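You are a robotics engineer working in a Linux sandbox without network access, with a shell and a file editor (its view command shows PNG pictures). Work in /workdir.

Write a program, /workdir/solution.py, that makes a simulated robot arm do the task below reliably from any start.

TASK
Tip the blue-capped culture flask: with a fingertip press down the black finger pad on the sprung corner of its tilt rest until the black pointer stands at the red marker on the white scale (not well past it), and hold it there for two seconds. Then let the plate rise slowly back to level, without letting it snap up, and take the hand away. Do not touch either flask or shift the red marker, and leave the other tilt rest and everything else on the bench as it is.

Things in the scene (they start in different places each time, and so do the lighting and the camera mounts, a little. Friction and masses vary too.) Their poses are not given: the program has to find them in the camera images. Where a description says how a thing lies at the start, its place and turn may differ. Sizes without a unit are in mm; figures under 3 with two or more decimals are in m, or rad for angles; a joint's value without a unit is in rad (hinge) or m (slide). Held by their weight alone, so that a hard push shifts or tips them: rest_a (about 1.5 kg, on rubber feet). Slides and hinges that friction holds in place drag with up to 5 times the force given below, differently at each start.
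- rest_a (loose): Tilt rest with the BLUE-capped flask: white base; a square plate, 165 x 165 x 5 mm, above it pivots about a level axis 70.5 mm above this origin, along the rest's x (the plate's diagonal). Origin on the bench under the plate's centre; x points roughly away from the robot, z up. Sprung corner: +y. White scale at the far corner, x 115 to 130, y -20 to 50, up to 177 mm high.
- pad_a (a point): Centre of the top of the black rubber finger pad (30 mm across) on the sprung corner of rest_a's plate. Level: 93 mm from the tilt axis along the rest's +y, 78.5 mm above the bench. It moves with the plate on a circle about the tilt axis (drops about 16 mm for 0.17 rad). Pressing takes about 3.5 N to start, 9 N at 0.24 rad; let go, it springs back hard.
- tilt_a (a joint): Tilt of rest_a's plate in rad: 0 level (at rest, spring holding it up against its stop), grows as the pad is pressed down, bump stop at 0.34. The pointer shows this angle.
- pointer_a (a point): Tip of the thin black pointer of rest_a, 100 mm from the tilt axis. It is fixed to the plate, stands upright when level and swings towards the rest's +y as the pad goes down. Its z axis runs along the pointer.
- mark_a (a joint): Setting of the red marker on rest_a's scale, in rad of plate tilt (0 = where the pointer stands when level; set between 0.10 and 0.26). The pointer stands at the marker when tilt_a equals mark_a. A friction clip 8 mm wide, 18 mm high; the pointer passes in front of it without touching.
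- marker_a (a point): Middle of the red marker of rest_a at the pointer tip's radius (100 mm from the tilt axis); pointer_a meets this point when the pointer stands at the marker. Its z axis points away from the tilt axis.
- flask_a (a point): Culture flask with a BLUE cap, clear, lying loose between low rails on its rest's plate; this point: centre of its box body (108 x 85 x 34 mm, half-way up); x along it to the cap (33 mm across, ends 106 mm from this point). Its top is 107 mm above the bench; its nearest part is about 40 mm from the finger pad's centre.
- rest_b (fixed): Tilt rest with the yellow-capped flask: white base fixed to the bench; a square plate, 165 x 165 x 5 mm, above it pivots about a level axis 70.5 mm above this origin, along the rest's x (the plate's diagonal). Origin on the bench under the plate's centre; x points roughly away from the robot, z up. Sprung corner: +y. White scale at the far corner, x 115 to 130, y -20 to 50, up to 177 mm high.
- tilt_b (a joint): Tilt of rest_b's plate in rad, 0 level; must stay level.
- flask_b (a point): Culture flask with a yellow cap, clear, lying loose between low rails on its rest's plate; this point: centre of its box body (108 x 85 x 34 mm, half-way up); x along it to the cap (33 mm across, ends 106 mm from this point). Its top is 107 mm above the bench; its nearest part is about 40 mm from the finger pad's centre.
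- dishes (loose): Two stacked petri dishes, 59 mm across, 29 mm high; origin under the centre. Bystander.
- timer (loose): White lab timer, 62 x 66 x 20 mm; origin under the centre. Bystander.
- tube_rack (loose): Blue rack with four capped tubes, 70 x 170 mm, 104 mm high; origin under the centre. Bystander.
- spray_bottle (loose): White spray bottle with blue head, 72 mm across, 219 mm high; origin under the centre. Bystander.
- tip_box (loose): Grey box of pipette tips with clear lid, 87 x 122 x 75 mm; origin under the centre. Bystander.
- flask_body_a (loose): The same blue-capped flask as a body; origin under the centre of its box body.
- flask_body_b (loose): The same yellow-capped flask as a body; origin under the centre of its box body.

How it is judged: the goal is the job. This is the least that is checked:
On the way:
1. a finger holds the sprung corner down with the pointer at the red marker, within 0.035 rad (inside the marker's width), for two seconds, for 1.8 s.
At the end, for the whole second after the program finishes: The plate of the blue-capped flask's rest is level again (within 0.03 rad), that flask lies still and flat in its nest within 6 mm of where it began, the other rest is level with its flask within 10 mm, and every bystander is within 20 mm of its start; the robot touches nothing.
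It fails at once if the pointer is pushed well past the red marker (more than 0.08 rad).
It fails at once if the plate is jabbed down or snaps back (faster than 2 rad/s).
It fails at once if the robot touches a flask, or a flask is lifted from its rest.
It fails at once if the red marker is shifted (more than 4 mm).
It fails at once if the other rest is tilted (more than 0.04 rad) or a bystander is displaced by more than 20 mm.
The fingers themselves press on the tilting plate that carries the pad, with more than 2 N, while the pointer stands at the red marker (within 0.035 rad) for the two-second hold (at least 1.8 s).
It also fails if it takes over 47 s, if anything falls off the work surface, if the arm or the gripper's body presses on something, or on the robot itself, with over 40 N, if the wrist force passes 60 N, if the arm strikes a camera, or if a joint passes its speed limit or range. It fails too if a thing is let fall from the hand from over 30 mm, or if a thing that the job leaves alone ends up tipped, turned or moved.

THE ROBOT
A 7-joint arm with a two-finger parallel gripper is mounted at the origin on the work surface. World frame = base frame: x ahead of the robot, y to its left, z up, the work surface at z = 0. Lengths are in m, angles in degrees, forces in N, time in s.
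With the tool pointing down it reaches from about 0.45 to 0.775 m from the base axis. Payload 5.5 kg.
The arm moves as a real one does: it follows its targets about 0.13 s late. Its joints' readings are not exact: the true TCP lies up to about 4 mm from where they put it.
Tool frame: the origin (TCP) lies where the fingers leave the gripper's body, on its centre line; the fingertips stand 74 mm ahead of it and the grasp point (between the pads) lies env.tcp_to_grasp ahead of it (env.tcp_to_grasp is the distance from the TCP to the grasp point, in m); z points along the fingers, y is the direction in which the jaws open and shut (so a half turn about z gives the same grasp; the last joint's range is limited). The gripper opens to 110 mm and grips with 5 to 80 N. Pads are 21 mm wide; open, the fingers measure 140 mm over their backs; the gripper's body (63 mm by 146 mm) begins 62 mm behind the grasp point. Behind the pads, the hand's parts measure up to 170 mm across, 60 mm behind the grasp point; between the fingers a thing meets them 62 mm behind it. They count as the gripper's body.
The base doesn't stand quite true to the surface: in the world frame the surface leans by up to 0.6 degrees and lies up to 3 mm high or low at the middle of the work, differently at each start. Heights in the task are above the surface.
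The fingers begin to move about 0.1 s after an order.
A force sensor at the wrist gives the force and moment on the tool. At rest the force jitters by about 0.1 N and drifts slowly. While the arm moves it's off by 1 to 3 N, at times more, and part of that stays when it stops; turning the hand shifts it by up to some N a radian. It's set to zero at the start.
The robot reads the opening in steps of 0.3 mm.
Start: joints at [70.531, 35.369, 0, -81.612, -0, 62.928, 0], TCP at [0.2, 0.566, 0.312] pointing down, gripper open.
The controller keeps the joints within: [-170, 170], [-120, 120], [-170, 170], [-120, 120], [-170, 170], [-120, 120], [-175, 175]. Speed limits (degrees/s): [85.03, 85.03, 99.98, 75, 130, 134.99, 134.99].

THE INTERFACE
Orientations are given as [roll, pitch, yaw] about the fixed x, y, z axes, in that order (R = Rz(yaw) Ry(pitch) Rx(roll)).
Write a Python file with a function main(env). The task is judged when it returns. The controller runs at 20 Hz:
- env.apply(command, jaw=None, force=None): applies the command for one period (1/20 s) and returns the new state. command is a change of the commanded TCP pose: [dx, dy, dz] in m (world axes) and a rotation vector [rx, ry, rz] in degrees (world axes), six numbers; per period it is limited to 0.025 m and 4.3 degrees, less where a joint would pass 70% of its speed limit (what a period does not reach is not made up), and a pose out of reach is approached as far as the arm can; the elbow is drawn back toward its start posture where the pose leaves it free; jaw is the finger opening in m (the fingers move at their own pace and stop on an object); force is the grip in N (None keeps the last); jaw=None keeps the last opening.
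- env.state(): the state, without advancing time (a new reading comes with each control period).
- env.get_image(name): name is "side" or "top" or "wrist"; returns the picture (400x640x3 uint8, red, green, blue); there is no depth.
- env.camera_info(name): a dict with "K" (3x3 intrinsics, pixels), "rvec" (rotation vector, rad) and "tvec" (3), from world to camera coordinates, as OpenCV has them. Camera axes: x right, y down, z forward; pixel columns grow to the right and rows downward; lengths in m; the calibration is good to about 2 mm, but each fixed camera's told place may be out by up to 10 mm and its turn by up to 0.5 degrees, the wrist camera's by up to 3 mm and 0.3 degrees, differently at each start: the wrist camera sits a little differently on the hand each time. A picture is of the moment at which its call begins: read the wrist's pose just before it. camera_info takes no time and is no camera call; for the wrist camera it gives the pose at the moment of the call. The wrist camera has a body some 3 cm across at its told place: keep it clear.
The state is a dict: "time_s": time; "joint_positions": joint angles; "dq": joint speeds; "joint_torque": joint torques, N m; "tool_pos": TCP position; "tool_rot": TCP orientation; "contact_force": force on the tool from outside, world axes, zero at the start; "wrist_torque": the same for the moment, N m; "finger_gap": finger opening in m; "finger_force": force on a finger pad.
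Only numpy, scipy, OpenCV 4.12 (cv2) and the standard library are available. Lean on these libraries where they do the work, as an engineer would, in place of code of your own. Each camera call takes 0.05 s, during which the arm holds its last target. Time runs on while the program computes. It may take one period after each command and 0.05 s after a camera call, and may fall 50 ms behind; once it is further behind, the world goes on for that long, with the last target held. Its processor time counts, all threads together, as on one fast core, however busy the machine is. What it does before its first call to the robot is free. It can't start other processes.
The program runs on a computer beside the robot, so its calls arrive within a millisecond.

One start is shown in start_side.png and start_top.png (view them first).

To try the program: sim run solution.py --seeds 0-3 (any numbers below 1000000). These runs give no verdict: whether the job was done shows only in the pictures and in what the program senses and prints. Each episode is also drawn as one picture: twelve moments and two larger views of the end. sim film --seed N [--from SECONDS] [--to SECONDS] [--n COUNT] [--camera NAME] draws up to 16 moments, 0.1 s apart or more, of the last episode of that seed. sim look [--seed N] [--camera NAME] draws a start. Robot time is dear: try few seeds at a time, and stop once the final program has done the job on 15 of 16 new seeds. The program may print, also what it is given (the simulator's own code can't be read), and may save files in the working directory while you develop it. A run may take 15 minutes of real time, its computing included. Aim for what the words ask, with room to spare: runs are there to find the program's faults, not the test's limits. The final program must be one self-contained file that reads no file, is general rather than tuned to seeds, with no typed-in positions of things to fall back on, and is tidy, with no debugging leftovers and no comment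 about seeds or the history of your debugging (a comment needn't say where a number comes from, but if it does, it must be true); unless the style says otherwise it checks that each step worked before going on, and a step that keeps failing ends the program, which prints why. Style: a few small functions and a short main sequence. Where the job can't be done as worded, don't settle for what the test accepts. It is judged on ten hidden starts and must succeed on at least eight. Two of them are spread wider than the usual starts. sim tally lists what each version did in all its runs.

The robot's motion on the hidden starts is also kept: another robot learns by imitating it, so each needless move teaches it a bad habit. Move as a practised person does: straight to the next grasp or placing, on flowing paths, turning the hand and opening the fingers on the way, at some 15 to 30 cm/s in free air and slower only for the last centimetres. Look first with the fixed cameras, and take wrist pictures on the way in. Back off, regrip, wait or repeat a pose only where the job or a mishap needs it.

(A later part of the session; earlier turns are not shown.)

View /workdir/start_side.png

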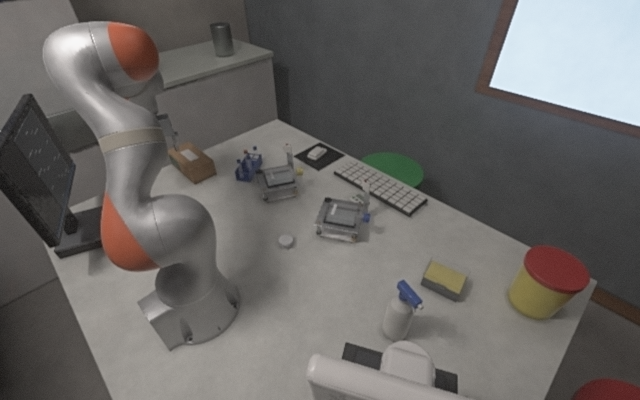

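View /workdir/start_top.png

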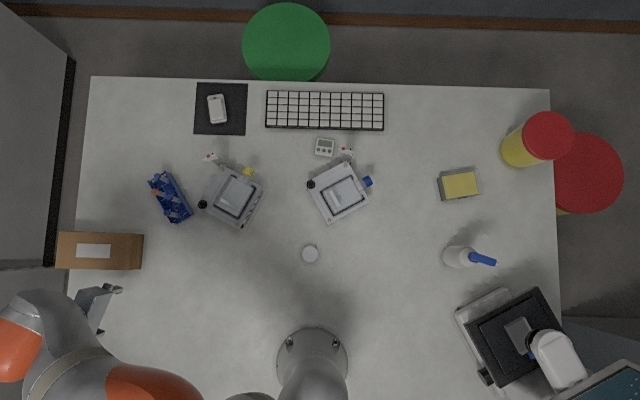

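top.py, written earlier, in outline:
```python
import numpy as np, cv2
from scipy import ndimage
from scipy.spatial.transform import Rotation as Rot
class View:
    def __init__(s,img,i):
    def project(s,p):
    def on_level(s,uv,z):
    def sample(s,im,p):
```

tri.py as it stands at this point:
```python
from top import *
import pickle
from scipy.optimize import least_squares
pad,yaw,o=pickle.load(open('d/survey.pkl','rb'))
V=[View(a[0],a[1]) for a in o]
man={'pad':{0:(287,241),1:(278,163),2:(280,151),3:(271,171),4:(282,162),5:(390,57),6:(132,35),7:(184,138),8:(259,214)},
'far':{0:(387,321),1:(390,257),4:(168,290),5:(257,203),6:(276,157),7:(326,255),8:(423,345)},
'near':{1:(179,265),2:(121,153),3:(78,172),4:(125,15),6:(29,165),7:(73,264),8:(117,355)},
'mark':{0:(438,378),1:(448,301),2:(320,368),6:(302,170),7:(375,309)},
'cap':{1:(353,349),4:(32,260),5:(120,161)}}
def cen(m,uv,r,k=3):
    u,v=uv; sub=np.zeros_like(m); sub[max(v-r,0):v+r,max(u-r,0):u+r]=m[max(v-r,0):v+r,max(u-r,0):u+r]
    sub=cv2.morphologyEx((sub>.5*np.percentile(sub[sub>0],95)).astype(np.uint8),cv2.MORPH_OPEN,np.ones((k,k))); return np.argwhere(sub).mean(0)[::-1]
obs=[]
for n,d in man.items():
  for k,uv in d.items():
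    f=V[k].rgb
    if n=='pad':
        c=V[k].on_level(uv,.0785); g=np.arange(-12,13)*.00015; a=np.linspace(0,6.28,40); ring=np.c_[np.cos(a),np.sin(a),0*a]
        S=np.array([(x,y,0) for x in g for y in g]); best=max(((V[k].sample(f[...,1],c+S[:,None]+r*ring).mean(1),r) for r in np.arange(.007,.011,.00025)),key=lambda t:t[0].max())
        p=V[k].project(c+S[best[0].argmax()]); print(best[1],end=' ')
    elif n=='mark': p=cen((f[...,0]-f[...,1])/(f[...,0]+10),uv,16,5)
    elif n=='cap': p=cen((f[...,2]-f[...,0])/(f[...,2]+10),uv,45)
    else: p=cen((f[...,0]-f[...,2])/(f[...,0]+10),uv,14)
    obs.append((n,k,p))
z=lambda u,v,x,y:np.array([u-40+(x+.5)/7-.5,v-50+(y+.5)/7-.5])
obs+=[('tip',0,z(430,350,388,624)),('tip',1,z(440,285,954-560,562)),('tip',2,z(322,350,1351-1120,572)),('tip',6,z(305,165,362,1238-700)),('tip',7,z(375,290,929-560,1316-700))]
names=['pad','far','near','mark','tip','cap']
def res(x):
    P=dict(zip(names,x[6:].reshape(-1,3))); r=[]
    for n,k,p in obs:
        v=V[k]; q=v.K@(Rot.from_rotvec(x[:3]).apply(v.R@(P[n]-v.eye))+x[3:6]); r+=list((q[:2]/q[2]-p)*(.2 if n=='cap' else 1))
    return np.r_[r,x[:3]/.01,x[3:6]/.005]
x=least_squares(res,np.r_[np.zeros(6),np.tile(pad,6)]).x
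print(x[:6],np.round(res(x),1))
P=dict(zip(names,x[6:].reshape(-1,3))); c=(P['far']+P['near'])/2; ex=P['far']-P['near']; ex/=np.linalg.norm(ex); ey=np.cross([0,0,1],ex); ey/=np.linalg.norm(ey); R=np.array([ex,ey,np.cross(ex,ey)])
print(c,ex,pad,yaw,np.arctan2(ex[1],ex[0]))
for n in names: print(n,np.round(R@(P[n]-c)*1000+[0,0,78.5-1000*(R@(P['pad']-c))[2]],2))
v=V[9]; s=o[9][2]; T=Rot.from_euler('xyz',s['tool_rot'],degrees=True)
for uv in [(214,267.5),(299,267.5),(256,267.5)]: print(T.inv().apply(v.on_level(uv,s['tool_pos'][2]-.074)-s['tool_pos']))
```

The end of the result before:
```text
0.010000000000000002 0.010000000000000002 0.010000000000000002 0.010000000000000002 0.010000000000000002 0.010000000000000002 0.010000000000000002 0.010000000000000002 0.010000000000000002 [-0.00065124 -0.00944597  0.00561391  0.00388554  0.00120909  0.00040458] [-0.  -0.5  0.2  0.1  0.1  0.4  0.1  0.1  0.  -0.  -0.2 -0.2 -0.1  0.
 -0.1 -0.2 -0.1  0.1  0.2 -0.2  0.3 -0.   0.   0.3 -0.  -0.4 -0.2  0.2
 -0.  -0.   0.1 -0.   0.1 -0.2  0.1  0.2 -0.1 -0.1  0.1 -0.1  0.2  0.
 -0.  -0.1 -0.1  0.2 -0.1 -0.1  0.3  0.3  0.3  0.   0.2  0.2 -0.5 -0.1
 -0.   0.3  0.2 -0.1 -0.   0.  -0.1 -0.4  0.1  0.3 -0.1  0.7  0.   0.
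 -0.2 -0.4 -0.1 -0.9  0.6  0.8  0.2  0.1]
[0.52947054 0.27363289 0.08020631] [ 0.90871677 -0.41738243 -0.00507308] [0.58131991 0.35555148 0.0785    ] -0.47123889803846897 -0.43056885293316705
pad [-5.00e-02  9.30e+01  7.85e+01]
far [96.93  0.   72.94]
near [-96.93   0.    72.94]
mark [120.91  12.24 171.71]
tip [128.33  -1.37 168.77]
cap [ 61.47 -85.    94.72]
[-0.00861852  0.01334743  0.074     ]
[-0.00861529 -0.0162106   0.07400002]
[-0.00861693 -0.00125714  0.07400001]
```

```bash
cd /workdir; cat > solution.py <<'E'
"""Tip the blue-capped flask's rest to its red marker, hold it, and let it rise again.

The top camera finds the rest. A wrist picture on the way in gives its exact pose and
the angle between pointer and marker. The shut fingers then feel for the pad and carry
it along its arc through that angle.
"""
import cv2
import numpy as np
from scipy import ndimage
from scipy.interpolate import BPoly
from scipy.optimize import least_squares
from scipy.spatial.transform import Rotation

DT = 0.05
UP = np.array([0.0, 0.0, 1.0])

# Shape of a level tilt rest, in its own frame (m).
AXIS = np.array([0.0, 0.0, 0.0705])
PAD = np.array([0.0, 0.093, 0.0785])
CAP = np.array([0.062, -0.085, 0.095])
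RAILS = np.array([[0.067, -0.0305, 0.078], [-0.0115, 0.052, 0.078],
                  [-0.076, -0.009, 0.078], [0.0064, -0.091, 0.078]])
SCREWS = np.array([[0.097, 0.0, 0.0743], [-0.097, 0.0, 0.0743]])
POINTER_TIP = np.array([0.1283, 0.0, 0.1705])
MARKER_TOP = np.array([0.121, 0.0, 0.174])      # with the marker set to zero
PRESS_POINT = PAD - [0.0, 0.006, 0.0]           # where the fingertips' edge meets the pad
VIEW_POINT = PAD + [0.015, -0.02, 0.19]         # the edge's place for the wrist picture

# A tilting pad bears on the fingertips' edge nearest the axis, so that edge is steered.
EDGE = np.array([0.010, 0.0, 0.074])            # tool frame
EDGE_TO_WRIST = 0.284
MIN_REACH = 0.45

CRUISE, VIEW_SPEED, CREEP, ACCEL = 0.28, 0.10, 0.012, 0.5   # m/s, m/s^2
PRESS_RATE, RISE_RATE = 0.20, 0.12              # mean tilt rates, rad/s
HOVER = 0.010                                   # the pad is felt for over +- this height
TOUCH_FORCE, JAM_FORCE = 2.0, 25.0
HOLD_TIME = 2.2


class StepFailed(Exception):
    pass


def tilted(point, angle):
    """A point of the rest's frame, turned about the tilt axis."""
    return AXIS + Rotation.from_rotvec([-angle, 0.0, 0.0]).apply(point - AXIS)


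def circle(radius, count=24):
    angles = np.linspace(0.0, 2 * np.pi, count, endpoint=False)
    return radius * np.c_[np.cos(angles), np.sin(angles), np.zeros(count)]


def grid(half_width, step):
    ticks = np.arange(-half_width, half_width + step / 2, step)
    x, y = np.meshgrid(ticks, ticks)
    return np.c_[x.ravel(), y.ravel(), np.zeros(x.size)]


class Rest:
    """Pose of a tilt rest in the world."""

    def __init__(self, origin, yaw, lean=(0.0, 0.0)):
        self.origin, self.yaw = np.asarray(origin), yaw
        self.rot = Rotation.from_euler("xyz", [*lean, yaw]).as_matrix()

    def world(self, points):
        return self.origin + points @ self.rot.T


class View:
    """A picture together with its camera."""

    def __init__(self, env, name):
        info = env.camera_info(name)
        self.rgb = env.get_image(name).astype(np.float32)
        rot = cv2.Rodrigues(np.asarray(info["rvec"], float))[0]
        self.eye = -rot.T @ np.asarray(info["tvec"])
        self.matrix = np.asarray(info["K"]) @ rot

    def project(self, points):
        rays = (points - self.eye) @ self.matrix.T
        return rays[..., :2] / rays[..., 2:]

    def at_height(self, pixel, height):
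        ray = np.linalg.solve(self.matrix, [*pixel, 1.0])
        return self.eye + ray * (height - self.eye[2]) / ray[2]

    def sample(self, image, points):
        pixels = self.project(points)
        return ndimage.map_coordinates(image, [pixels[..., 1], pixels[..., 0]], order=1, mode="nearest")


# ---------------------------------------------------------------- seeing

def darkness(view, size):
    """How much darker each pixel is than its surroundings, 0 to 1."""
    grey = np.maximum.reduce(cv2.split(view.rgb))
    return 1 - grey / np.maximum(cv2.morphologyEx(grey, cv2.MORPH_CLOSE, np.ones((size, size))), 1)


def blue_spots(view):
    """World points of the cap-sized blue spots that lie near the arm's reach."""
    red, green, blue = cv2.split(view.rgb)
    blueness = blue - (red + green) / 2
    spots = cv2.GaussianBlur(blueness, (0, 0), 3) - cv2.GaussianBlur(blueness, (0, 0), 8)
    peaks = np.argwhere((spots == cv2.dilate(spots, np.ones((9, 9)))) & (spots > 8))
    points = [view.at_height(peak[::-1], CAP[2]) for peak in peaks]
    return [p for p in points if p[0] > 0.15 and 0.3 < np.hypot(*p[:2]) < 0.9]


def find_rest(env):
    """Rough pose of the rest: the blue spot that has a dark pad and rails beside it."""
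    rails = np.vstack([np.linspace(a, b, 8) for a, b in zip(RAILS, RAILS[1:])])
    parts = [PAD + circle(0.010, 8), rails, PAD + circle(0.024, 8), 0.75 * rails + 0.25 * RAILS.mean(0)]
    weights = np.concatenate([np.full(len(p), sign / len(p)) for p, sign in zip(parts, (1, 1, -1, -1))])
    yaws = np.radians(np.arange(-70, 71, 2))
    patterns = np.array([Rest(np.zeros(3), yaw).world(np.vstack(parts) - CAP) for yaw in yaws])
    shifts = grid(0.008, 0.004)
    for _ in range(3):
        view = View(env, "top")
        dark = darkness(view, 15)
        best, rest = 0.6, None
        for cap in blue_spots(view):
            scores = view.sample(dark, cap + shifts[:, None, None] + patterns) @ weights
            i, j = np.unravel_index(scores.argmax(), scores.shape)
            if scores[i, j] > best:
                best, rest = scores[i, j], Rest(Rest(cap + shifts[i], yaws[j]).world(-CAP), yaws[j])
        if rest:
            return rest
    raise StepFailed("the top camera shows no rest with a blue-capped flask")


def find_pad(view, guess):
    """World point, on the pad's line of sight, of the black disc with a pale ring on it."""
    grey = np.log(view.rgb[..., 1] + 10)
    radii = np.array([0.003, 0.006, 0.0125, 0.0165, 0.010])
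    rings = np.array([circle(r, 16) for r in radii])
    for half_width, step, weights in ((0.030, 0.002, [-1, -1, -1, 3, 0]), (0.003, 0.00025, [0, -1, -1, 0, 2])):
        centres = guess + grid(half_width, step)
        scores = view.sample(grey, centres[:, None, None] + rings).mean(2) @ weights
        guess = centres[scores.argmax()]
    return guess


def find_spot(view, colour, floor, guess, radius, name):
    """Pixel at the centre of the coloured patch nearest to a world point."""
    pixel = view.project(guess)
    corner = np.clip(np.round(pixel).astype(int) - radius, 0, np.array(colour.shape[::-1]) - 2 * radius)
    window = colour[corner[1]:corner[1] + 2 * radius, corner[0]:corner[0] + 2 * radius]
    level = max(floor, cv2.blur(window, (5, 5)).max() / 2)
    mask = ndimage.binary_opening(ndimage.binary_fill_holes(window > level), np.ones((5, 5)))
    _, _, stats, centres = cv2.connectedComponentsWithStats(mask.astype(np.uint8))
    centres = corner + centres[1:][stats[1:, cv2.CC_STAT_AREA] < 600]
    if not len(centres):
        raise StepFailed(f"the wrist camera does not show {name}")
    return centres[np.linalg.norm(centres - pixel, axis=1).argmin()]


def find_pointer(view, rest):
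    """Pixel of the pointer's tip, or None if it does not stand out from its background."""
    tips = POINTER_TIP + grid(0.0026, 0.0002) * [0.4, 1.0, 0.0]
    shaft = np.array([[0, 0, -0.0015], [0, 0, -0.003], [0, 0, -0.0045]])
    around = np.array([[0, 0, 0.003], [0, 0, 0.005], [0.0025, 0, -0.001], [0.0025, 0, -0.004]])
    inside, outside = (view.sample(view.rgb[..., 0], rest.world(tips[:, None] + p)) for p in (shaft, around))
    best = (outside.mean(1) - inside.mean(1)).argmax()
    return view.project(rest.world(tips[best])) if inside[best].max() < 0.6 * outside[best].min() else None


def fit_rest(view, rest, pixels):
    """Rest pose and marker angle from the pixels of pad, screws, marker and, if given, pointer."""
    def errors(p):
        points = np.vstack([PAD, SCREWS, tilted(MARKER_TOP, p[6]), POINTER_TIP])[:len(pixels)]
        misses = view.project(Rest(p[:3], p[3], p[4:6]).world(points)) - pixels
        return np.r_[misses.ravel(), 40 * p[4:6]]       # the rest stands nearly level

    fit = least_squares(errors, [*rest.origin, rest.yaw, 0.0, 0.0, 0.18], method="lm")
    p = fit.x
    if np.abs(fit.fun).max() > 2.5 or not 0.07 < p[6] < 0.29:
        raise StepFailed("the wrist picture does not match the rest's shape")
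    return Rest(p[:3], p[3], p[4:6]), p[6]


def measure_rest(env, rough):
    """Exact pose of the rest and its marker's angle, from one wrist picture."""
    view = View(env, "wrist")
    red, green, blue = cv2.split(view.rgb)
    brass, redness = (red - blue) / (red + 20), (red - green) / (red + 20)
    pad = find_pad(view, rough.world(PAD))
    rest = Rest(rough.origin + pad - rough.world(PAD), rough.yaw)
    pixels = [view.project(pad)]
    pixels += [find_spot(view, brass, 0.15, rest.world(s), 25, "the plate's screws") for s in SCREWS]
    pixels += [find_spot(view, redness, 0.2, rest.world(tilted(MARKER_TOP, 0.18)), 40, "the red marker")]
    rest, mark = fit_rest(view, rest, pixels)
    pointer = find_pointer(view, rest)
    if pointer is None:
        print("pointer not seen clearly: the marker is read against the upright")
        return rest, mark
    return fit_rest(view, rest, pixels + [pointer])


# ---------------------------------------------------------------- moving

class Hand:
    """Steers the fingertips' edge, with the fingers shut."""

    def __init__(self, env):
        self.env, self.state = env, env.state()
        self.rot = Rotation.from_euler("xyz", self.state["tool_rot"], degrees=True)
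        self.target, self.speed = self.edge(), 0.0

    def edge(self):
        rot = Rotation.from_euler("xyz", self.state["tool_rot"], degrees=True)
        return self.state["tool_pos"] + rot.apply(EDGE)

    def lift(self):
        """Upward force on the tool."""
        return self.state["contact_force"][2]

    def step(self, target, rot=None):
        rot = self.rot if rot is None else rot
        shift = target - rot.apply(EDGE) - (self.target - self.rot.apply(EDGE))
        turn = (rot * self.rot.inv()).as_rotvec(degrees=True)
        self.state = self.env.apply([*shift, *turn], jaw=0.0, force=20.0)
        self.speed = np.linalg.norm(target - self.target) / DT
        self.target, self.rot = target, rot

    def glide(self, controls, rot, end_speed):
        """Follow the Bezier curve from here through the control points, turning on the way."""
        points = BPoly(np.array([self.target, *controls])[:, None], [0, 1])(np.linspace(0, 1, 300))
        lengths = np.r_[0, np.linalg.norm(np.diff(points, axis=0), axis=1).cumsum()]
        squares = np.minimum(self.speed ** 2 + 2 * ACCEL * lengths,
                             end_speed ** 2 + 2 * ACCEL * (lengths[-1] - lengths))
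        speeds = np.minimum(np.sqrt(squares), CRUISE)
        times = np.r_[0, (2 * np.diff(lengths) / (speeds[1:] + speeds[:-1])).cumsum()]
        start, turn = self.rot, (rot * self.rot.inv()).as_rotvec()
        for share in np.linspace(0, 1, int(np.ceil(times[-1] / DT)) + 1)[1:]:
            target = np.array([np.interp(share * times[-1], times, axis) for axis in points.T])
            self.step(target, Rotation.from_rotvec(turn * ease(share)) * start)


def ease(share):
    return share * share * (3 - 2 * share)


def facing(rest):
    """Fingers down, the wrist camera looking across the pad at the tilt axis."""
    return Rotation.from_euler("xyz", [np.pi, 0.0, rest.yaw - np.pi / 2])


def fly_in(hand, rough):
    """Swing round the base to above the pad and measure the rest in passing."""
    goal = rough.world(VIEW_POINT)
    middle = (hand.target + goal) / 2
    middle[:2] *= max(1.0, 0.55 / np.hypot(*middle[:2]))
    hand.glide([middle, goal + 0.04 * UP, goal], facing(rough), VIEW_SPEED)
    for shift in ([0.02, -0.02, 0.03], [0.04, -0.04, 0.03], None):
        try:
            return measure_rest(hand.env, rough)
        except StepFailed as failure:
            if shift is None:
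                raise
            print(f"{failure}: looking again")
            hand.glide([rough.world(VIEW_POINT + shift)], hand.rot, 0.0)


def touch_pad(hand, rest):
    """Come down on the pad; returns the edge's height at first touch and the no-load force."""
    point = rest.world(PRESS_POINT)
    reach = np.hypot(*point[:2])
    lean = max(0.0, MIN_REACH - reach) / EDGE_TO_WRIST      # keeps the wrist out of the base's dead zone
    rot = Rotation.from_rotvec(lean * np.cross(UP, point) / reach) * facing(rest)
    hand.glide([hand.target - 0.04 * UP, point + 0.12 * UP, point + HOVER * UP], rot, CREEP)
    forces = []
    while hand.edge()[2] > point[2] - HOVER and len(forces) < 60:
        height = hand.edge()[2]
        forces.append(hand.lift())
        hand.step(hand.target - CREEP * DT * UP)
        free = np.median(forces[-5:])
        if len(forces) > 4 and hand.lift() - free > TOUCH_FORCE:
            if np.linalg.norm((hand.edge() - point)[:2]) > 0.004:
                raise StepFailed("the fingertips did not reach the middle of the pad")
            return (height + hand.edge()[2]) / 2, free
    raise StepFailed("the fingertips did not meet the pad")


def swing_plate(hand, arc, start, end, rate, free):
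    """Carry the pad smoothly along its arc from one tilt to another."""
    count = int(np.ceil(abs(end - start) / rate / DT))
    entry = min(1.0, hand.speed / PRESS_POINT[1] / rate)
    for share in np.linspace(0, 1, count + 1)[1:]:
        hand.step(arc(start + (end - start) * (ease(share) + entry * share * (1 - share) ** 2)))
        if end > start and hand.lift() - free > JAM_FORCE:
            raise StepFailed("the plate does not give way")


def tip_and_release(hand, rest, mark):
    height, free = touch_pad(hand, rest)
    offset = (height - rest.world(PRESS_POINT)[2]) * UP

    def arc(angle):
        return rest.world(tilted(PRESS_POINT, angle)) + offset

    def tilt_at(point):
        return np.arcsin((height - point[2]) / PRESS_POINT[1])

    try:
        swing_plate(hand, arc, tilt_at(hand.target), mark, PRESS_RATE, free)
        for _ in range(round(HOLD_TIME / DT)):
            hand.step(hand.target)
            if hand.lift() - free < TOUCH_FORCE:
                raise StepFailed("the fingertips lost the pad")
        if abs(hand.edge()[2] - arc(mark)[2]) > 0.0015:
            raise StepFailed("the pad is not at the marker's depth")
        print(f"marker at {mark:.3f} rad, held with {hand.lift() - free:.1f} N")
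    finally:
        swing_plate(hand, arc, tilt_at(hand.target), -0.03, RISE_RATE, free)


def main(env):
    hand = Hand(env)
    try:
        rest, mark = fly_in(hand, find_rest(env))
        try:
            tip_and_release(hand, rest, mark)
        finally:
            hand.glide([hand.target + 0.12 * UP], hand.rot, 0.0)
    except StepFailed as failure:
        print(f"stopped: {failure}")
E
cat > wrap.txt <<'E'

import pickle, time
_main=main
class Spy:
    def __init__(s,e): s.e=e; s.log=[]; s.pics=[]; s.still=0; s.tcp_to_grasp=e.tcp_to_grasp
    def state(s): return s.e.state()
    def camera_info(s,n): return s.e.camera_info(n)
    def get_image(s,n,tag='own'):
        i=s.e.camera_info(n); st=s.e.state(); im=s.e.get_image(n); s.pics.append((tag,n,im,i,st)); return im
    def apply(s,c,**k):
        s.still=s.still+1 if np.abs(c).max()<1e-9 else 0
        if s.still in (10,12,14,16): s.get_image('side','hold'); return s.e.state()
        if s.still in (20,22): s.get_image('wrist','hold'); return s.e.state()
        r=s.e.apply(c,**k); s.log.append((np.array(c),r)); return r
def main(env):
    s=Spy(env)
    for _ in range(4): s.get_image('side','pre')
    try: _main(s)
    finally:
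        for _ in range(6): env.apply([0]*6)
        for n in ('wrist','side','side'): s.get_image(n,'post')
        key='%.0f'%(time.time()*1000); print(key)
        pickle.dump((s.log,s.pics),open('d/r_%s.pkl'%key,'wb'))
E
cat > off.py <<'E'
import solution as S, numpy as np, cv2, pickle, glob, time
class E:
    def __init__(s,im,i): s.im,s.i=im,i
    def camera_info(s,n): return s.i
    def get_image(s,n): return s.im
if __name__=='__main__':
    d=pickle.load(open(glob.glob('d/p_*')[0],'rb'))
    import top
    for k in range(1,41):
        im=cv2.imread(f'pics/look_{k}.png')[...,::-1]; t=time.time(); r=S.find_rest(E(im,d['top'][1])); t=time.time()-t; q=top.find(top.View(im,d['top'][1]))[0]
        print(k,((r.origin-q[1])*1000).round(),round(np.degrees(r.yaw-q[2]),1),round(t,2),np.hypot(*r.world(S.PAD)[:2]).round(3))
    rough=S.find_rest(E(*d['top'])); p,y,o=pickle.load(open('d/survey.pkl','rb'))
    for k in (1,6,7):
        t=time.time(); r,m=S.measure_rest(E(*o[k][:2]),rough); print(r.world(S.PAD),r.yaw,r.rot[2],m,time.time()-t)
E
OMP_NUM_THREADS=1 python3 off.py
```

```text
1 [ 1.  2. -0.] -0.5 0.09 0.433
2 [ 2. -0. -0.] 0.5 0.06 0.519
3 [-0. -3. -0.] 0.5 0.07 0.501
4 [ 2. -1. -0.] 0.0 0.07 0.643
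5 [ 2.  1. -0.] 0.0 0.06 0.48
6 [ 0. -1. -0.] 1.0 0.06 0.549
7 [-0.  1. -0.] 0.5 0.06 0.574
8 [-3. -2. -0.] 0.0 0.07 0.594
9 [ 1.  0. -0.] 1.0 0.06 0.443
10 [-0. -0. -0.] 1.0 0.06 0.691
11 [-0.  2. -0.] -2.0 0.07 0.609
12 [-1.  2. -0.] 0.0 0.05 0.583
13 [ 3.  1. -0.] 0.0 0.04 0.584
14 [ 2. -3. -0.] -0.5 0.06 0.525
15 [-0. -1. -0.] 0.0 0.05 0.616
16 [ 2. -1. -0.] -0.5 0.07 0.575
17 [-1.  0. -0.] -1.0 0.05 0.53
18 [ 3. -2. -0.] 0.0 0.06 0.618
19 [ 2. -3. -0.] 2.0 0.06 0.494
20 [-1.  1. -0.] -1.5 0.05 0.479
21 [ 0.  0. -0.] 1.0 0.06 0.593
22 [ 2.  2. -0.] 0.5 0.05 0.565
23 [-2. -0. -0.] 0.5 0.06 0.661
24 [ 3.  1. -0.] 1.0 0.06 0.551
25 [ 3. -2. -0.] 1.5 0.06 0.518
26 [ 1.  0. -0.] 0.5 0.07 0.546
27 [-3. -0. -0.] -1.5 0.05 0.58
28 [-1. -1. -0.] -0.5 0.05 0.666
29 [-2.  1. -0.] 0.0 0.06 0.615
30 [ 1.  1. -0.] -0.5 0.07 0.578
31 [-3. -1. -0.] -1.0 0.07 0.508
32 [-2. -2. -0.] -1.0 0.07 0.601
33 [-0.  0. -0.] -1.0 0.06 0.527
34 [-1.  1. -0.] 0.0 0.05 0.544
35 [ 0.  0. -0.] -0.5 0.05 0.512
36 [ 2.  0. -0.] 1.5 0.05 0.581
37 [-2.  0. -0.] -0.5 0.05 0.5
38 [ 2. -1. -0.] -0.5 0.06 0.539
39 [ 1. -3. -0.] 0.5 0.05 0.475
40 [-3. -2. -0.] -1.5 0.05 0.574
[0.56808568 0.35709592 0.0857234 ] -0.43666643277768663 [-0.00784572  0.00445184  0.99995931] 0.12648763071846708 0.014969587326049805
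[0.57008592 0.35698207 0.08819658] -0.4387070838218652 [-0.00512117  0.01359094  0.99989452] 0.13687382977215334 0.011296510696411133
[0.56921879 0.35704315 0.08631166] -0.43726546556572055 [-0.01003462  0.00565683  0.99993365] 0.1267656527800856 0.011464595794677734
```

```bash
cd /workdir; python3 - <<'E'
s=open('wrap.txt').read()
s=s.replace("def main(env):","_m=measure_rest; G={}\ndef measure_rest(e,r):\n    G['r']=_m(e,r); return G['r']\ndef main(env):")
s=s.replace("        key=","""        if 'r' in G and REF:
            h=Hand(env); r=G['r'][0]; g=r.world(np.array([.10,-.078,.23]))
            h.glide([h.target+.06*UP,g+.03*UP,g],facing(r),0.)
            for _ in range(6): env.apply([0]*6)
            s.get_image('wrist','ref')
        key=""").replace("_main=main","_main=main; REF=True")
open('wrap.txt','w').write(s)
E
cat solution.py wrap.txt > dev.py; sim run dev.py --seeds 0-1
cat > lg.py <<'E'
import pickle,glob,sys,numpy as np
log,pics=pickle.load(open(sorted(glob.glob('d/r_*'))[int(sys.argv[1])],'rb'))
cmd=np.cumsum([c[:3] for c,s in log],0)+pics[0][4]['tool_pos']
for i,(c,s) in enumerate(log):
    print('%.2f'%s['time_s'],(s['tool_pos']*1000).round(1),((cmd[i]-s['tool_pos'])*1000).round(1),s['contact_force'].round(1),round(s['joint_positions'][3],1))
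E
python3 lg.py -1
```

```text
seed 0: ran (13.06 s, 0.06 s of it while the program computed)
  peaks (forces smoothed over 0.04 s; joint_speed as a share of its limit): {'wrist_N': 7.54, 'joint_speed': 0.38}
  printed:
    marker at 0.131 rad, held with 7.5 N
    1799222772212
seed 1: ran (14.57 s, 0.07 s of it while the program computed)
  peaks (forces smoothed over 0.04 s; joint_speed as a share of its limit): {'wrist_N': 8.71, 'joint_speed': 0.56}
  printed:
    marker at 0.179 rad, held with 8.2 N
    1799222772394
seed 0 drawn, picture: /workdir/pics/film_5_0.png
seed 1 drawn, picture: /workdir/pics/film_5_1.png
2 run
0.37 [200.  565.6 311.5] [ 1.  -0.9  0.1] [-0.1  0.2 -0. ] -81.6
0.42 [200.2 565.4 311.5] [ 1.7 -1.6  0.1] [-0.3  0.5  0. ] -81.6
0.47 [200.8 564.8 311.6] [ 3.1 -2.9  0.2] [-0.5  0.7  0.1] -81.7
0.52 [201.8 563.8 311.6] [ 5.1 -4.7  0.4] [-1.1  1.1  0.2] -81.8
0.57 [203.6 562.1 311.7] [ 7.2 -6.8  0.5] [-0.6  1.3  0.4] -82.0
0.62 [206.2 559.7 311.9] [ 9.3 -8.9  0.7] [-1.2  1.4 -0.3] -82.3
0.67 [209.6 556.4 312.2] [ 11.3 -11.2   0.9] [-1.2  1.2 -0.7] -82.7
0.72 [213.9 552.2 312.5] [ 13.2 -13.5   1.1] [-0.5  1.  -0.9] -83.1
0.77 [219.  547.1 312.9] [ 15.  -15.9   1.3] [-0.6  1.6 -0.5] -83.7
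0.82 [224.8 541.  313.4] [ 16.7 -18.3   1.5] [-0.8  1.5 -0.5] -84.4
0.87 [231.4 534.1 314. ] [ 18.3 -20.9   1.8] [-0.7  1.4 -0.6] -85.1
0.92 [238.6 526.  314.7] [ 19.6 -23.4   2. ] [-0.9  1.4 -0.6] -85.9
0.97 [246.4 517.  315.5] [ 20.1 -25.2   2.2] [ 0.5  1.4 -0.4] -86.8
1.02 [254.6 507.2 316.4] [ 20.  -26.3   2.4] [0.3 0.4 0.4] -87.8
1.07 [262.8 496.9 317.3] [ 19.6 -27.1   2.5] [-0.5  0.7  0.1] -88.8
1.12 [270.9 486.1 318.3] [ 19.1 -27.7   2.5] [-0.1  0.4 -0.4] -89.8
1.17 [278.8 475.2 319.4] [ 18.5 -28.1   2.6] [-0.4  0.2 -1.2] -90.8
1.22 [286.5 464.  320.5] [ 17.9 -28.6   2.7] [ 0.6  1.  -0.3] -91.8
1.27 [293.9 452.6 321.6] [ 17.3 -28.9   2.8] [1.1 1.4 0.3] -92.8
1.32 [301.1 441.1 322.7] [ 16.7 -29.3   2.8] [0.9 0.8 0.9] -93.7
1.37 [308.1 429.4 323.8] [ 16.1 -29.6   2.9] [1.6 1.4 0.8] -94.7
1.42 [314.9 417.6 325. ] [ 15.6 -29.9   2.9] [ 1.7  0.9 -0.1] -95.6
1.47 [321.4 405.6 326.2] [ 15.  -30.2   3. ] [ 1.4  1.9 -0.8] -96.5
1.52 [327.7 393.5 327.4] [ 14.4 -30.5   3. ] [1.2 0.6 0.3] -97.4
1.57 [333.7 381.4 328.7] [ 13.9 -30.7   3. ] [ 0.9  1.7 -0.4] -98.2
1.62 [339.6 369.1 329.9] [ 13.4 -31.    3.1] [ 0.4  2.6 -1. ] -99.1
1.67 [345.2 356.7 331.2] [ 12.9 -31.2   3.1] [ 0.1  2.4 -0.1] -99.9
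1.72 [350.6 344.2 332.4] [ 12.4 -31.4   3.1] [ 0.7  1.1 -0.3] -100.6
1.77 [355.9 331.6 333.7] [ 11.9 -31.6   3.1] [0.5 2.  0.3] -101.4
1.82 [360.9 318.9 335. ] [ 11.4 -31.8   3.1] [1.7 2.5 0.6] -102.1
1.87 [365.7 306.2 336.3] [ 10.9 -32.    3.1] [1.2 2.  2.2] -102.8
1.92 [370.4 293.4 337.5] [ 10.5 -32.2   3.1] [1.7 1.9 0.7] -103.5
1.97 [374.9 280.5 338.8] [ 10.  -32.3   3.1] [1.5 2.9 0.4] -104.1
2.02 [379.1 267.5 340.1] [  9.6 -32.5   3.1] [ 1.4  1.9 -0.3] -104.7
2.07 [383.2 254.5 341.3] [  9.2 -32.6   3.1] [ 1.5  2.4 -0. ] -105.3
2.12 [387.2 241.4 342.6] [  8.7 -32.8   3. ] [ 1.4  2.7 -0.4] -105.8
2.17 [390.9 228.3 343.8] [  8.3 -32.9   3. ] [ 2.5  2.8 -0.7] -106.3
2.22 [394.5 215.1 345. ] [  7.9 -33.    2.9] [ 2.7  2.5 -0.9] -106.7
2.27 [398.  201.8 346.2] [  7.5 -33.1   2.9] [2.8 2.4 0.6] -107.1
2.32 [401.2 188.5 347.4] [  7.1 -33.3   2.8] [2.9 2.8 0.6] -107.5
2.37 [404.4 175.2 348.5] [  6.7 -33.4   2.7] [2.5 3.  0.4] -107.9
2.42 [407.3 161.8 349.6] [  6.4 -33.5   2.6] [2.1 1.8 0.6] -108.2
2.47 [410.1 148.4 350.7] [  6.  -33.6   2.5] [ 2.1  2.3 -0. ] -108.4
2.52 [412.8 134.9 351.7] [  5.6 -33.7   2.3] [1.8 3.2 1.3] -108.6
2.57 [415.3 121.4 352.7] [  5.2 -33.7   2.1] [ 2.1  3.3 -0.7] -108.8
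2.62 [417.7 107.9 353.6] [  4.9 -33.8   1.9] [2.6 3.2 1.4] -108.9
2.67 [419.9  94.3 354.4] [  4.5 -33.9   1.7] [2.2 3.3 1.3] -109.0
2.72 [422.   80.7 355.1] [  4.2 -34.    1.4] [2.4 2.2 0.7] -109.1
2.77 [423.9  67.1 355.7] [  3.8 -34.    1. ] [1.5 3.3 0.7] -109.1
2.82 [425.7  53.5 356.1] [  3.4 -34.    0.5] [1.6 2.8 1.2] -109.1
2.87 [427.3  39.8 356.4] [  3.  -33.1  -0.1] [2.4 3.7 0. ] -109.1
2.92 [428.8  26.4 356.5] [  2.4 -31.2  -0.8] [1.7 2.2 0.2] -109.0
2.97 [430.   13.6 356.2] [  1.9 -28.7  -1.7] [1.5 2.4 0.5] -108.9
3.02 [431.    1.8 355.6] [  1.5 -25.9  -2.7] [ 2.3  2.1 -0. ] -108.9
3.07 [431.7  -9.  354.7] [  1.1 -22.7  -4. ] [1.8 2.  0.3] -108.8
3.12 [432.3 -18.5 353.2] [  0.7 -19.   -5.9] [2.7 1.6 0.9] -108.8
3.17 [432.7 -26.6 351.1] [  0.3 -13.2  -8.6] [2.2 1.4 1.1] -108.8
3.27 [433.  -36.3 345.3] [ 0.  -3.5 -8.8] [2.1 1.8 0.1] -109.0
3.32 [433.  -38.2 342.2] [ -0.2  -1.8 -12.8] [1.9 2.7 1.3] -109.2
3.37 [433.1 -39.1 337.5] [ -0.7  -1.2 -16.6] [1.7 2.8 1.4] -109.5
3.42 [433.  -39.7 331.4] [ -1.2  -1.1 -20. ] [3.  3.4 2.1] -109.9
3.47 [432.7 -40.1 323.7] [ -1.8  -1.3 -23.3] [2.3 3.5 1.5] -110.4
3.52 [432.2 -40.6 314.7] [ -2.3  -1.5 -26.4] [0.9 3.3 1.4] -110.9
3.57 [431.5 -41.2 304.5] [ -2.7  -1.7 -29.4] [1.5 3.3 0.2] -111.5
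3.62 [430.6 -41.8 293.1] [ -2.7  -1.7 -31.9] [2.5 3.2 0.2] -112.1
3.67 [429.8 -42.5 280.5] [ -2.5  -1.6 -33.2] [ 1.5  3.6 -0.1] -112.7
3.72 [428.9 -43.2 267.3] [ -2.1  -1.4 -33.6] [2.3 3.4 0.1] -113.3
3.77 [428.2 -43.7 253.9] [ -1.6  -1.2 -32.5] [ 2.4  3.7 -0.7] -113.8
3.82 [427.7 -44.2 240.6] [ -1.1  -0.9 -30.5] [ 2.8  3.3 -1.1] -114.1
3.87 [427.3 -44.6 228.2] [ -0.6  -0.7 -27.9] [ 1.7  3.3 -1.9] -114.4
3.92 [427.2 -44.9 216.7] [ -0.3  -0.5 -25.1] [ 1.2  3.7 -2.3] -114.6
3.97 [427.1 -45.2 206.2] [  0.   -0.4 -22.1] [ 1.7  3.6 -3. ] -114.6
4.02 [427.1 -45.3 197. ] [  0.2  -0.3 -19. ] [ 2.   3.6 -2. ] -114.6
4.07 [427.1 -45.5 189. ] [  0.3  -0.2 -16. ] [ 2.5  3.9 -1.3] -114.6
4.12 [427.3 -45.6 182.2] [  0.4  -0.1 -12.9] [ 2.8  3.2 -1.2] -114.5
4.17 [427.4 -45.6 176.7] [ 0.3 -0.1 -9.8] [ 2.3  3.5 -1.5] -114.5
4.22 [427.5 -45.7 172.3] [ 0.3 -0.1 -6.7] [ 2.6  3.1 -1.5] -114.4
4.27 [427.6 -45.7 169.3] [ 0.1 -0.  -4.3] [ 2.9  3.2 -1.2] -114.3
4.32 [427.6 -45.7 167.3] [ 0.1 -0.  -2.8] [ 2.7  3.3 -1.1] -114.3
4.37 [427.7 -45.7 165.9] [ 0.1 -0.  -2.1] [ 2.6  3.3 -0.2] -114.3
4.42 [427.7 -45.7 165. ] [ 0.  -0.  -1.8] [ 2.5  3.3 -0.5] -114.3
4.47 [427.7 -45.7 164.3] [ 0.   0.  -1.6] [ 2.4  3.5 -0.5] -114.3
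4.52 [427.7 -45.7 163.6] [ 0.   0.  -1.6] [ 2.6  3.4 -0.3] -114.3
4.57 [427.7 -45.7 163. ] [ 0.   0.  -1.5] [ 2.5  3.4 -0.3] -114.3
4.62 [427.8 -45.7 162.3] [ 0.   0.  -1.5] [ 2.5  3.4 -0.3] -114.3
4.67 [427.8 -45.7 161.7] [ 0.   0.  -1.5] [ 2.5  3.2 -0.4] -114.3
4.72 [427.8 -45.7 161.1] [-0.   0.  -1.5] [ 2.5  3.4 -0.3] -114.3
4.77 [427.8 -45.7 160.5] [-0.   0.  -1.5] [ 2.5  3.6 -0.4] -114.3
4.82 [427.8 -45.7 159.9] [-0.   0.  -1.5] [ 2.4  3.6 -0.4] -114.3
4.87 [427.8 -45.7 159.3] [-0.   0.  -1.5] [ 2.6  3.5 -0.3] -114.3
4.92 [427.8 -45.7 158.7] [-0.   0.  -1.5] [ 2.4  3.5 -0.4] -114.3
4.97 [427.8 -45.7 158.1] [-0.   0.  -1.5] [ 2.3  3.2 -0.3] -114.3
5.02 [427.8 -45.7 157.5] [-0.   0.  -1.5] [ 2.3  3.2 -0.1] -114.3
5.07 [427.8 -45.7 156.9] [-0.   0.  -1.5] [ 2.3  3.2 -0.2] -114.3
5.12 [427.8 -45.7 156.3] [-0.   0.  -1.5] [ 2.5  3.4 -0.2] -114.3
5.17 [427.8 -45.7 155.7] [-0.   0.  -1.5] [ 2.4  3.4 -0.3] -114.3
5.22 [427.8 -45.7 155.1] [-0.   0.  -1.5] [ 2.4  3.6 -0.2] -114.3
5.27 [427.8 -45.7 154.5] [-0.   0.  -1.5] [2.3 3.7 0.9] -114.3
5.32 [427.8 -45.7 154. ] [-0.  -0.  -1.5] [1.4 4.3 4.3] -114.3
5.37 [427.8 -45.7 153.4] [-0.1  0.1 -1.6] [1.4 4.5 4.2] -114.3
5.42 [427.7 -45.6 152.8] [-0.1  0.1 -1.8] [1.4 4.3 4.1] -114.3
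5.47 [427.7 -45.6 152.1] [-0.1  0.1 -2.1] [1.3 4.  4.6] -114.3
5.52 [427.7 -45.5 151.3] [-0.1  0.1 -2.4] [1.3 3.7 5. ] -114.3
5.57 [427.6 -45.5 150.4] [-0.1  0.1 -2.6] [1.8 3.9 5.3] -114.3
5.62 [427.6 -45.4 149.4] [-0.1  0.1 -2.8] [1.1 3.9 5.2] -114.3
5.67 [427.6 -45.4 148.4] [-0.1  0.  -2.9] [1.1 3.5 5.5] -114.3
5.72 [427.6 -45.4 147.3] [-0.   0.  -2.9] [0.9 3.6 5.6] -114.3
5.77 [427.6 -45.4 146.1] [-0.  -0.  -2.9] [1.  3.7 5.9] -114.3
5.82 [427.6 -45.4 145. ] [-0.  -0.  -2.8] [0.9 3.6 6.1] -114.3
5.87 [427.6 -45.4 143.9] [ 0.  -0.1 -2.7] [1.1 3.6 6.7] -114.3
5.92 [427.6 -45.4 142.8] [ 0.  -0.1 -2.5] [0.7 3.7 6.7] -114.3
5.97 [427.6 -45.5 141.8] [ 0.  -0.1 -2.2] [0.4 3.6 7. ] -114.3
6.02 [427.6 -45.5 141. ] [ 0.  -0.1 -1.9] [0.8 3.8 7.3] -114.3
6.07 [427.6 -45.5 140.2] [ 0.  -0.1 -1.5] [0.9 3.4 7.6] -114.3
6.12 [427.6 -45.6 139.6] [ 0. -0. -1.] [0.8 3.7 7.7] -114.3
6.17 [427.6 -45.6 139.2] [-0.  -0.  -0.6] [0.8 3.4 7.6] -114.3
6.22 [427.6 -45.6 139. ] [-0.  -0.  -0.3] [0.7 3.6 7.9] -114.3
6.27 [427.6 -45.6 138.8] [-0.   0.  -0.2] [0.6 3.6 8. ] -114.3
6.32 [427.6 -45.7 138.8] [-0.   0.  -0.2] [0.5 3.4 7.9] -114.3
6.37 [427.6 -45.7 138.8] [-0.   0.1 -0.1] [0.4 2.9 8. ] -114.3
6.42 [427.6 -45.7 138.8] [-0.   0.  -0.1] [0.5 2.7 8.1] -114.3
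6.47 [427.6 -45.7 138.7] [-0.   0.  -0.1] [0.4 2.9 8.1] -114.3
6.52 [427.6 -45.7 138.7] [-0.   0.  -0.1] [0.3 2.8 8.1] -114.3
6.57 [427.6 -45.7 138.7] [-0.   0.  -0.1] [0.4 2.9 8. ] -114.3
6.67 [427.6 -45.7 138.7] [ 0.   0.  -0.1] [0.2 2.8 8.2] -114.3
6.77 [427.6 -45.7 138.7] [ 0.   0.  -0.1] [0.2 2.8 8.1] -114.3
6.87 [427.6 -45.7 138.7] [ 0.   0.  -0.1] [0.2 2.8 8. ] -114.3
6.97 [427.6 -45.7 138.7] [ 0.   0.  -0.1] [0.3 2.8 8.1] -114.3
7.02 [427.6 -45.7 138.7] [ 0.   0.  -0.1] [0.3 2.8 8.2] -114.3
7.07 [427.6 -45.7 138.7] [ 0.   0.  -0.1] [0.2 2.9 8. ] -114.3
7.17 [427.6 -45.7 138.7] [ 0.   0.  -0.1] [0.2 2.8 8. ] -114.3
7.27 [427.6 -45.7 138.7] [ 0.   0.  -0.1] [0.2 2.8 8.1] -114.3
7.32 [427.6 -45.7 138.7] [ 0.   0.  -0.1] [0.2 2.8 8.2] -114.3
7.37 [427.6 -45.7 138.7] [ 0.   0.  -0.1] [0.1 2.8 8.1] -114.3
7.42 [427.6 -45.7 138.7] [ 0.   0.  -0.1] [0.1 2.8 8. ] -114.3
7.47 [427.6 -45.7 138.7] [ 0.   0.  -0.1] [0.2 2.8 8.2] -114.3
7.52 [427.6 -45.7 138.7] [ 0.   0.  -0.1] [0.1 2.8 8.1] -114.3
7.57 [427.6 -45.7 138.7] [ 0.   0.  -0.1] [0.1 2.9 8.1] -114.3
7.62 [427.6 -45.7 138.7] [ 0.   0.  -0.1] [0.1 2.9 8. ] -114.3
7.67 [427.6 -45.7 138.7] [ 0.   0.  -0.1] [0.2 2.8 8.1] -114.3
7.72 [427.6 -45.7 138.7] [ 0.   0.  -0.1] [0.2 2.8 8.1] -114.3
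7.77 [427.6 -45.7 138.7] [ 0.   0.  -0.1] [0.2 2.9 8.1] -114.3
7.82 [427.6 -45.7 138.7] [ 0.   0.  -0.1] [0.2 2.8 8.2] -114.3
7.87 [427.6 -45.7 138.7] [ 0.   0.  -0.1] [0.2 2.8 8.2] -114.3
7.92 [427.6 -45.7 138.7] [ 0.   0.  -0.1] [0.1 2.8 8. ] -114.3
7.97 [427.6 -45.7 138.7] [ 0.   0.  -0.1] [0.3 2.8 8.1] -114.3
8.02 [427.6 -45.7 138.7] [ 0.   0.  -0.1] [0.2 2.8 8.2] -114.3
8.07 [427.6 -45.7 138.7] [ 0.   0.  -0.1] [0.2 2.9 8. ] -114.3
8.12 [427.6 -45.7 138.7] [ 0.   0.  -0.1] [0.1 2.8 8.2] -114.3
8.17 [427.6 -45.7 138.7] [ 0.   0.  -0.1] [0.2 2.9 8.1] -114.3
8.22 [427.6 -45.7 138.7] [ 0.   0.  -0.1] [0.2 2.9 8. ] -114.3
8.27 [427.6 -45.7 138.7] [ 0.   0.  -0.1] [0.2 2.8 7.9] -114.3
8.32 [427.6 -45.7 138.7] [ 0.   0.  -0.1] [0.1 2.8 8. ] -114.3
8.37 [427.6 -45.7 138.7] [ 0.   0.  -0.2] [0.1 2.8 8.3] -114.3
8.42 [427.6 -45.7 138.7] [ 0.   0.1 -0.1] [0.2 2.8 8.2] -114.3
8.47 [427.6 -45.6 138.7] [-0.   0.   0.1] [0.3 2.9 7.7] -114.3
8.52 [427.6 -45.6 138.8] [-0.   0.   0.3] [0.2 3.5 7.8] -114.3
8.57 [427.6 -45.6 138.9] [-0.   0.1  0.5] [0.3 3.5 7.6] -114.3
8.62 [427.6 -45.6 139.2] [-0.   0.1  0.7] [0.4 3.6 7.5] -114.3
8.67 [427.6 -45.6 139.5] [-0.   0.1  0.8] [0.3 3.6 7.5] -114.3
8.72 [427.6 -45.6 139.8] [-0.   0.1  1. ] [0.4 3.5 7.3] -114.3
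8.77 [427.6 -45.5 140.2] [-0.   0.1  1.1] [0.7 3.4 7.3] -114.3
8.82 [427.6 -45.5 140.7] [-0.   0.1  1.2] [0.5 3.3 7.2] -114.3
8.87 [427.6 -45.5 141.2] [-0.   0.1  1.4] [0.4 3.3 7. ] -114.3
8.92 [427.6 -45.5 141.8] [-0.   0.1  1.5] [0.3 3.6 6.7] -114.3
8.97 [427.6 -45.5 142.4] [-0.   0.1  1.5] [0.6 3.3 6.6] -114.3
9.02 [427.6 -45.4 143.1] [-0.   0.1  1.6] [0.7 3.3 6.2] -114.3
9.07 [427.6 -45.4 143.7] [-0.   0.   1.7] [0.8 3.5 6.1] -114.3
9.12 [427.5 -45.4 144.4] [0.  0.  1.7] [0.8 3.3 6.2] -114.3
9.17 [427.5 -45.4 145.1] [0.  0.  1.8] [0.8 3.3 5.8] -114.3
9.22 [427.6 -45.4 145.9] [0.  0.  1.8] [1.1 3.4 5.8] -114.4
9.27 [427.6 -45.4 146.6] [0.  0.  1.8] [1.  3.1 5.4] -114.4
9.32 [427.6 -45.4 147.4] [ 0.  -0.   1.8] [0.9 2.9 5.1] -114.4
9.37 [427.6 -45.4 148.1] [ 0.  -0.   1.8] [1.  2.6 5. ] -114.4
9.42 [427.6 -45.4 148.9] [ 0.  -0.1  1.8] [1.  3.5 4.7] -114.3
9.47 [427.6 -45.4 149.7] [ 0.  -0.1  1.8] [1.1 3.7 4.6] -114.3
9.52 [427.6 -45.5 150.4] [ 0.1 -0.1  1.7] [1.1 3.4 4.4] -114.3
9.57 [427.6 -45.5 151.1] [ 0.1 -0.1  1.7] [1.2 3.  4.3] -114.3
9.62 [427.7 -45.6 151.8] [ 0.1 -0.1  1.6] [1.1 3.  4.2] -114.3
9.67 [427.7 -45.6 152.5] [ 0.1 -0.1  1.5] [1.4 3.5 3.9] -114.3
9.72 [427.7 -45.6 153.1] [ 0.1 -0.1  1.4] [1.5 3.6 3.8] -114.3
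9.77 [427.7 -45.7 153.7] [ 0.1 -0.1  1.3] [1.4 3.7 3.8] -114.3
9.82 [427.7 -45.7 154.3] [ 0.1 -0.1  1.2] [1.5 3.7 3.6] -114.3
9.87 [427.8 -45.8 154.8] [ 0.1 -0.1  1.1] [ 2.5  3.3 -0.5] -114.3
9.92 [427.8 -45.8 155.2] [ 0.  -0.1  1. ] [ 2.2  3.4 -0.5] -114.3
9.97 [427.8 -45.9 155.6] [ 0.  -0.1  0.8] [ 2.2  3.4 -0.7] -114.3
10.02 [427.8 -45.9 156. ] [ 0.  -0.1  0.7] [ 2.3  3.6 -0.6] -114.3
10.07 [427.9 -45.9 156.3] [ 0.  -0.1  0.5] [ 2.5  3.5 -0.5] -114.3
10.12 [427.9 -46.  156.5] [ 0.  -0.   0.3] [ 2.4  3.3 -0.4] -114.3
10.17 [427.9 -46.  156.7] [0.  0.  0.8] [ 2.4  3.4 -0.4] -114.3
10.22 [427.9 -46.  157. ] [0.  0.  2.4] [ 2.6  3.3 -1. ] -114.3
10.27 [427.8 -46.  157.7] [ 0.  -0.   4.6] [ 2.7  3.3 -1.1] -114.3
10.32 [427.8 -46.  159.3] [ 0.1 -0.   7.3] [ 2.8  3.  -1.5] -114.3
10.37 [427.8 -46.  161.9] [ 0.1  0.  10.1] [ 2.5  3.2 -1.3] -114.3
10.42 [427.8 -45.9 165.6] [ 0.1 -0.1 13. ] [ 2.2  3.5 -1.9] -114.3
10.47 [427.8 -46.  170.5] [ 0. -0. 16.] [ 2.6  3.2 -1.7] -114.2
10.52 [427.9 -46.  176.5] [ 0.  -0.  18.9] [ 2.7  2.6 -2. ] -114.2
10.57 [427.9 -46.  183.7] [-0.  -0.  21.9] [ 2.4  3.5 -2.4] -114.1
10.62 [427.9 -46.  192.2] [-0.1 -0.  24.9] [ 3.1  3.3 -2.3] -114.0
10.67 [428.  -46.  201.8] [-0.1 -0.  26.7] [ 1.9  3.4 -1.3] -113.8
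10.72 [428.1 -46.  212.2] [-0.2 -0.  26.4] [ 2.   3.  -0.3] -113.6
10.77 [428.1 -46.  222.8] [-0.3 -0.  24.7] [ 1.8  3.9 -0.4] -113.3
10.82 [428.2 -46.  233. ] [-0.3 -0.  22.4] [1.6 4.2 0.3] -113.0
10.87 [428.2 -46.  242.2] [-0.3 -0.  19.7] [1.4 3.6 0.7] -112.7
10.92 [428.2 -46.  250.5] [-0.3  0.  16.8] [2.8 3.8 1.2] -112.4
10.97 [428.1 -46.  257.6] [-0.2  0.  13.9] [2.4 3.5 1.5] -112.2
11.02 [428.1 -46.  263.5] [-0.2  0.  10.9] [2.1 3.2 0.9] -111.9
11.07 [428.1 -46.  268.3] [-0.2  0.   8. ] [1.8 3.5 1.1] -111.7
11.12 [428.  -46.  271.8] [-0.1  0.   5. ] [2.6 3.3 0.8] -111.6
```

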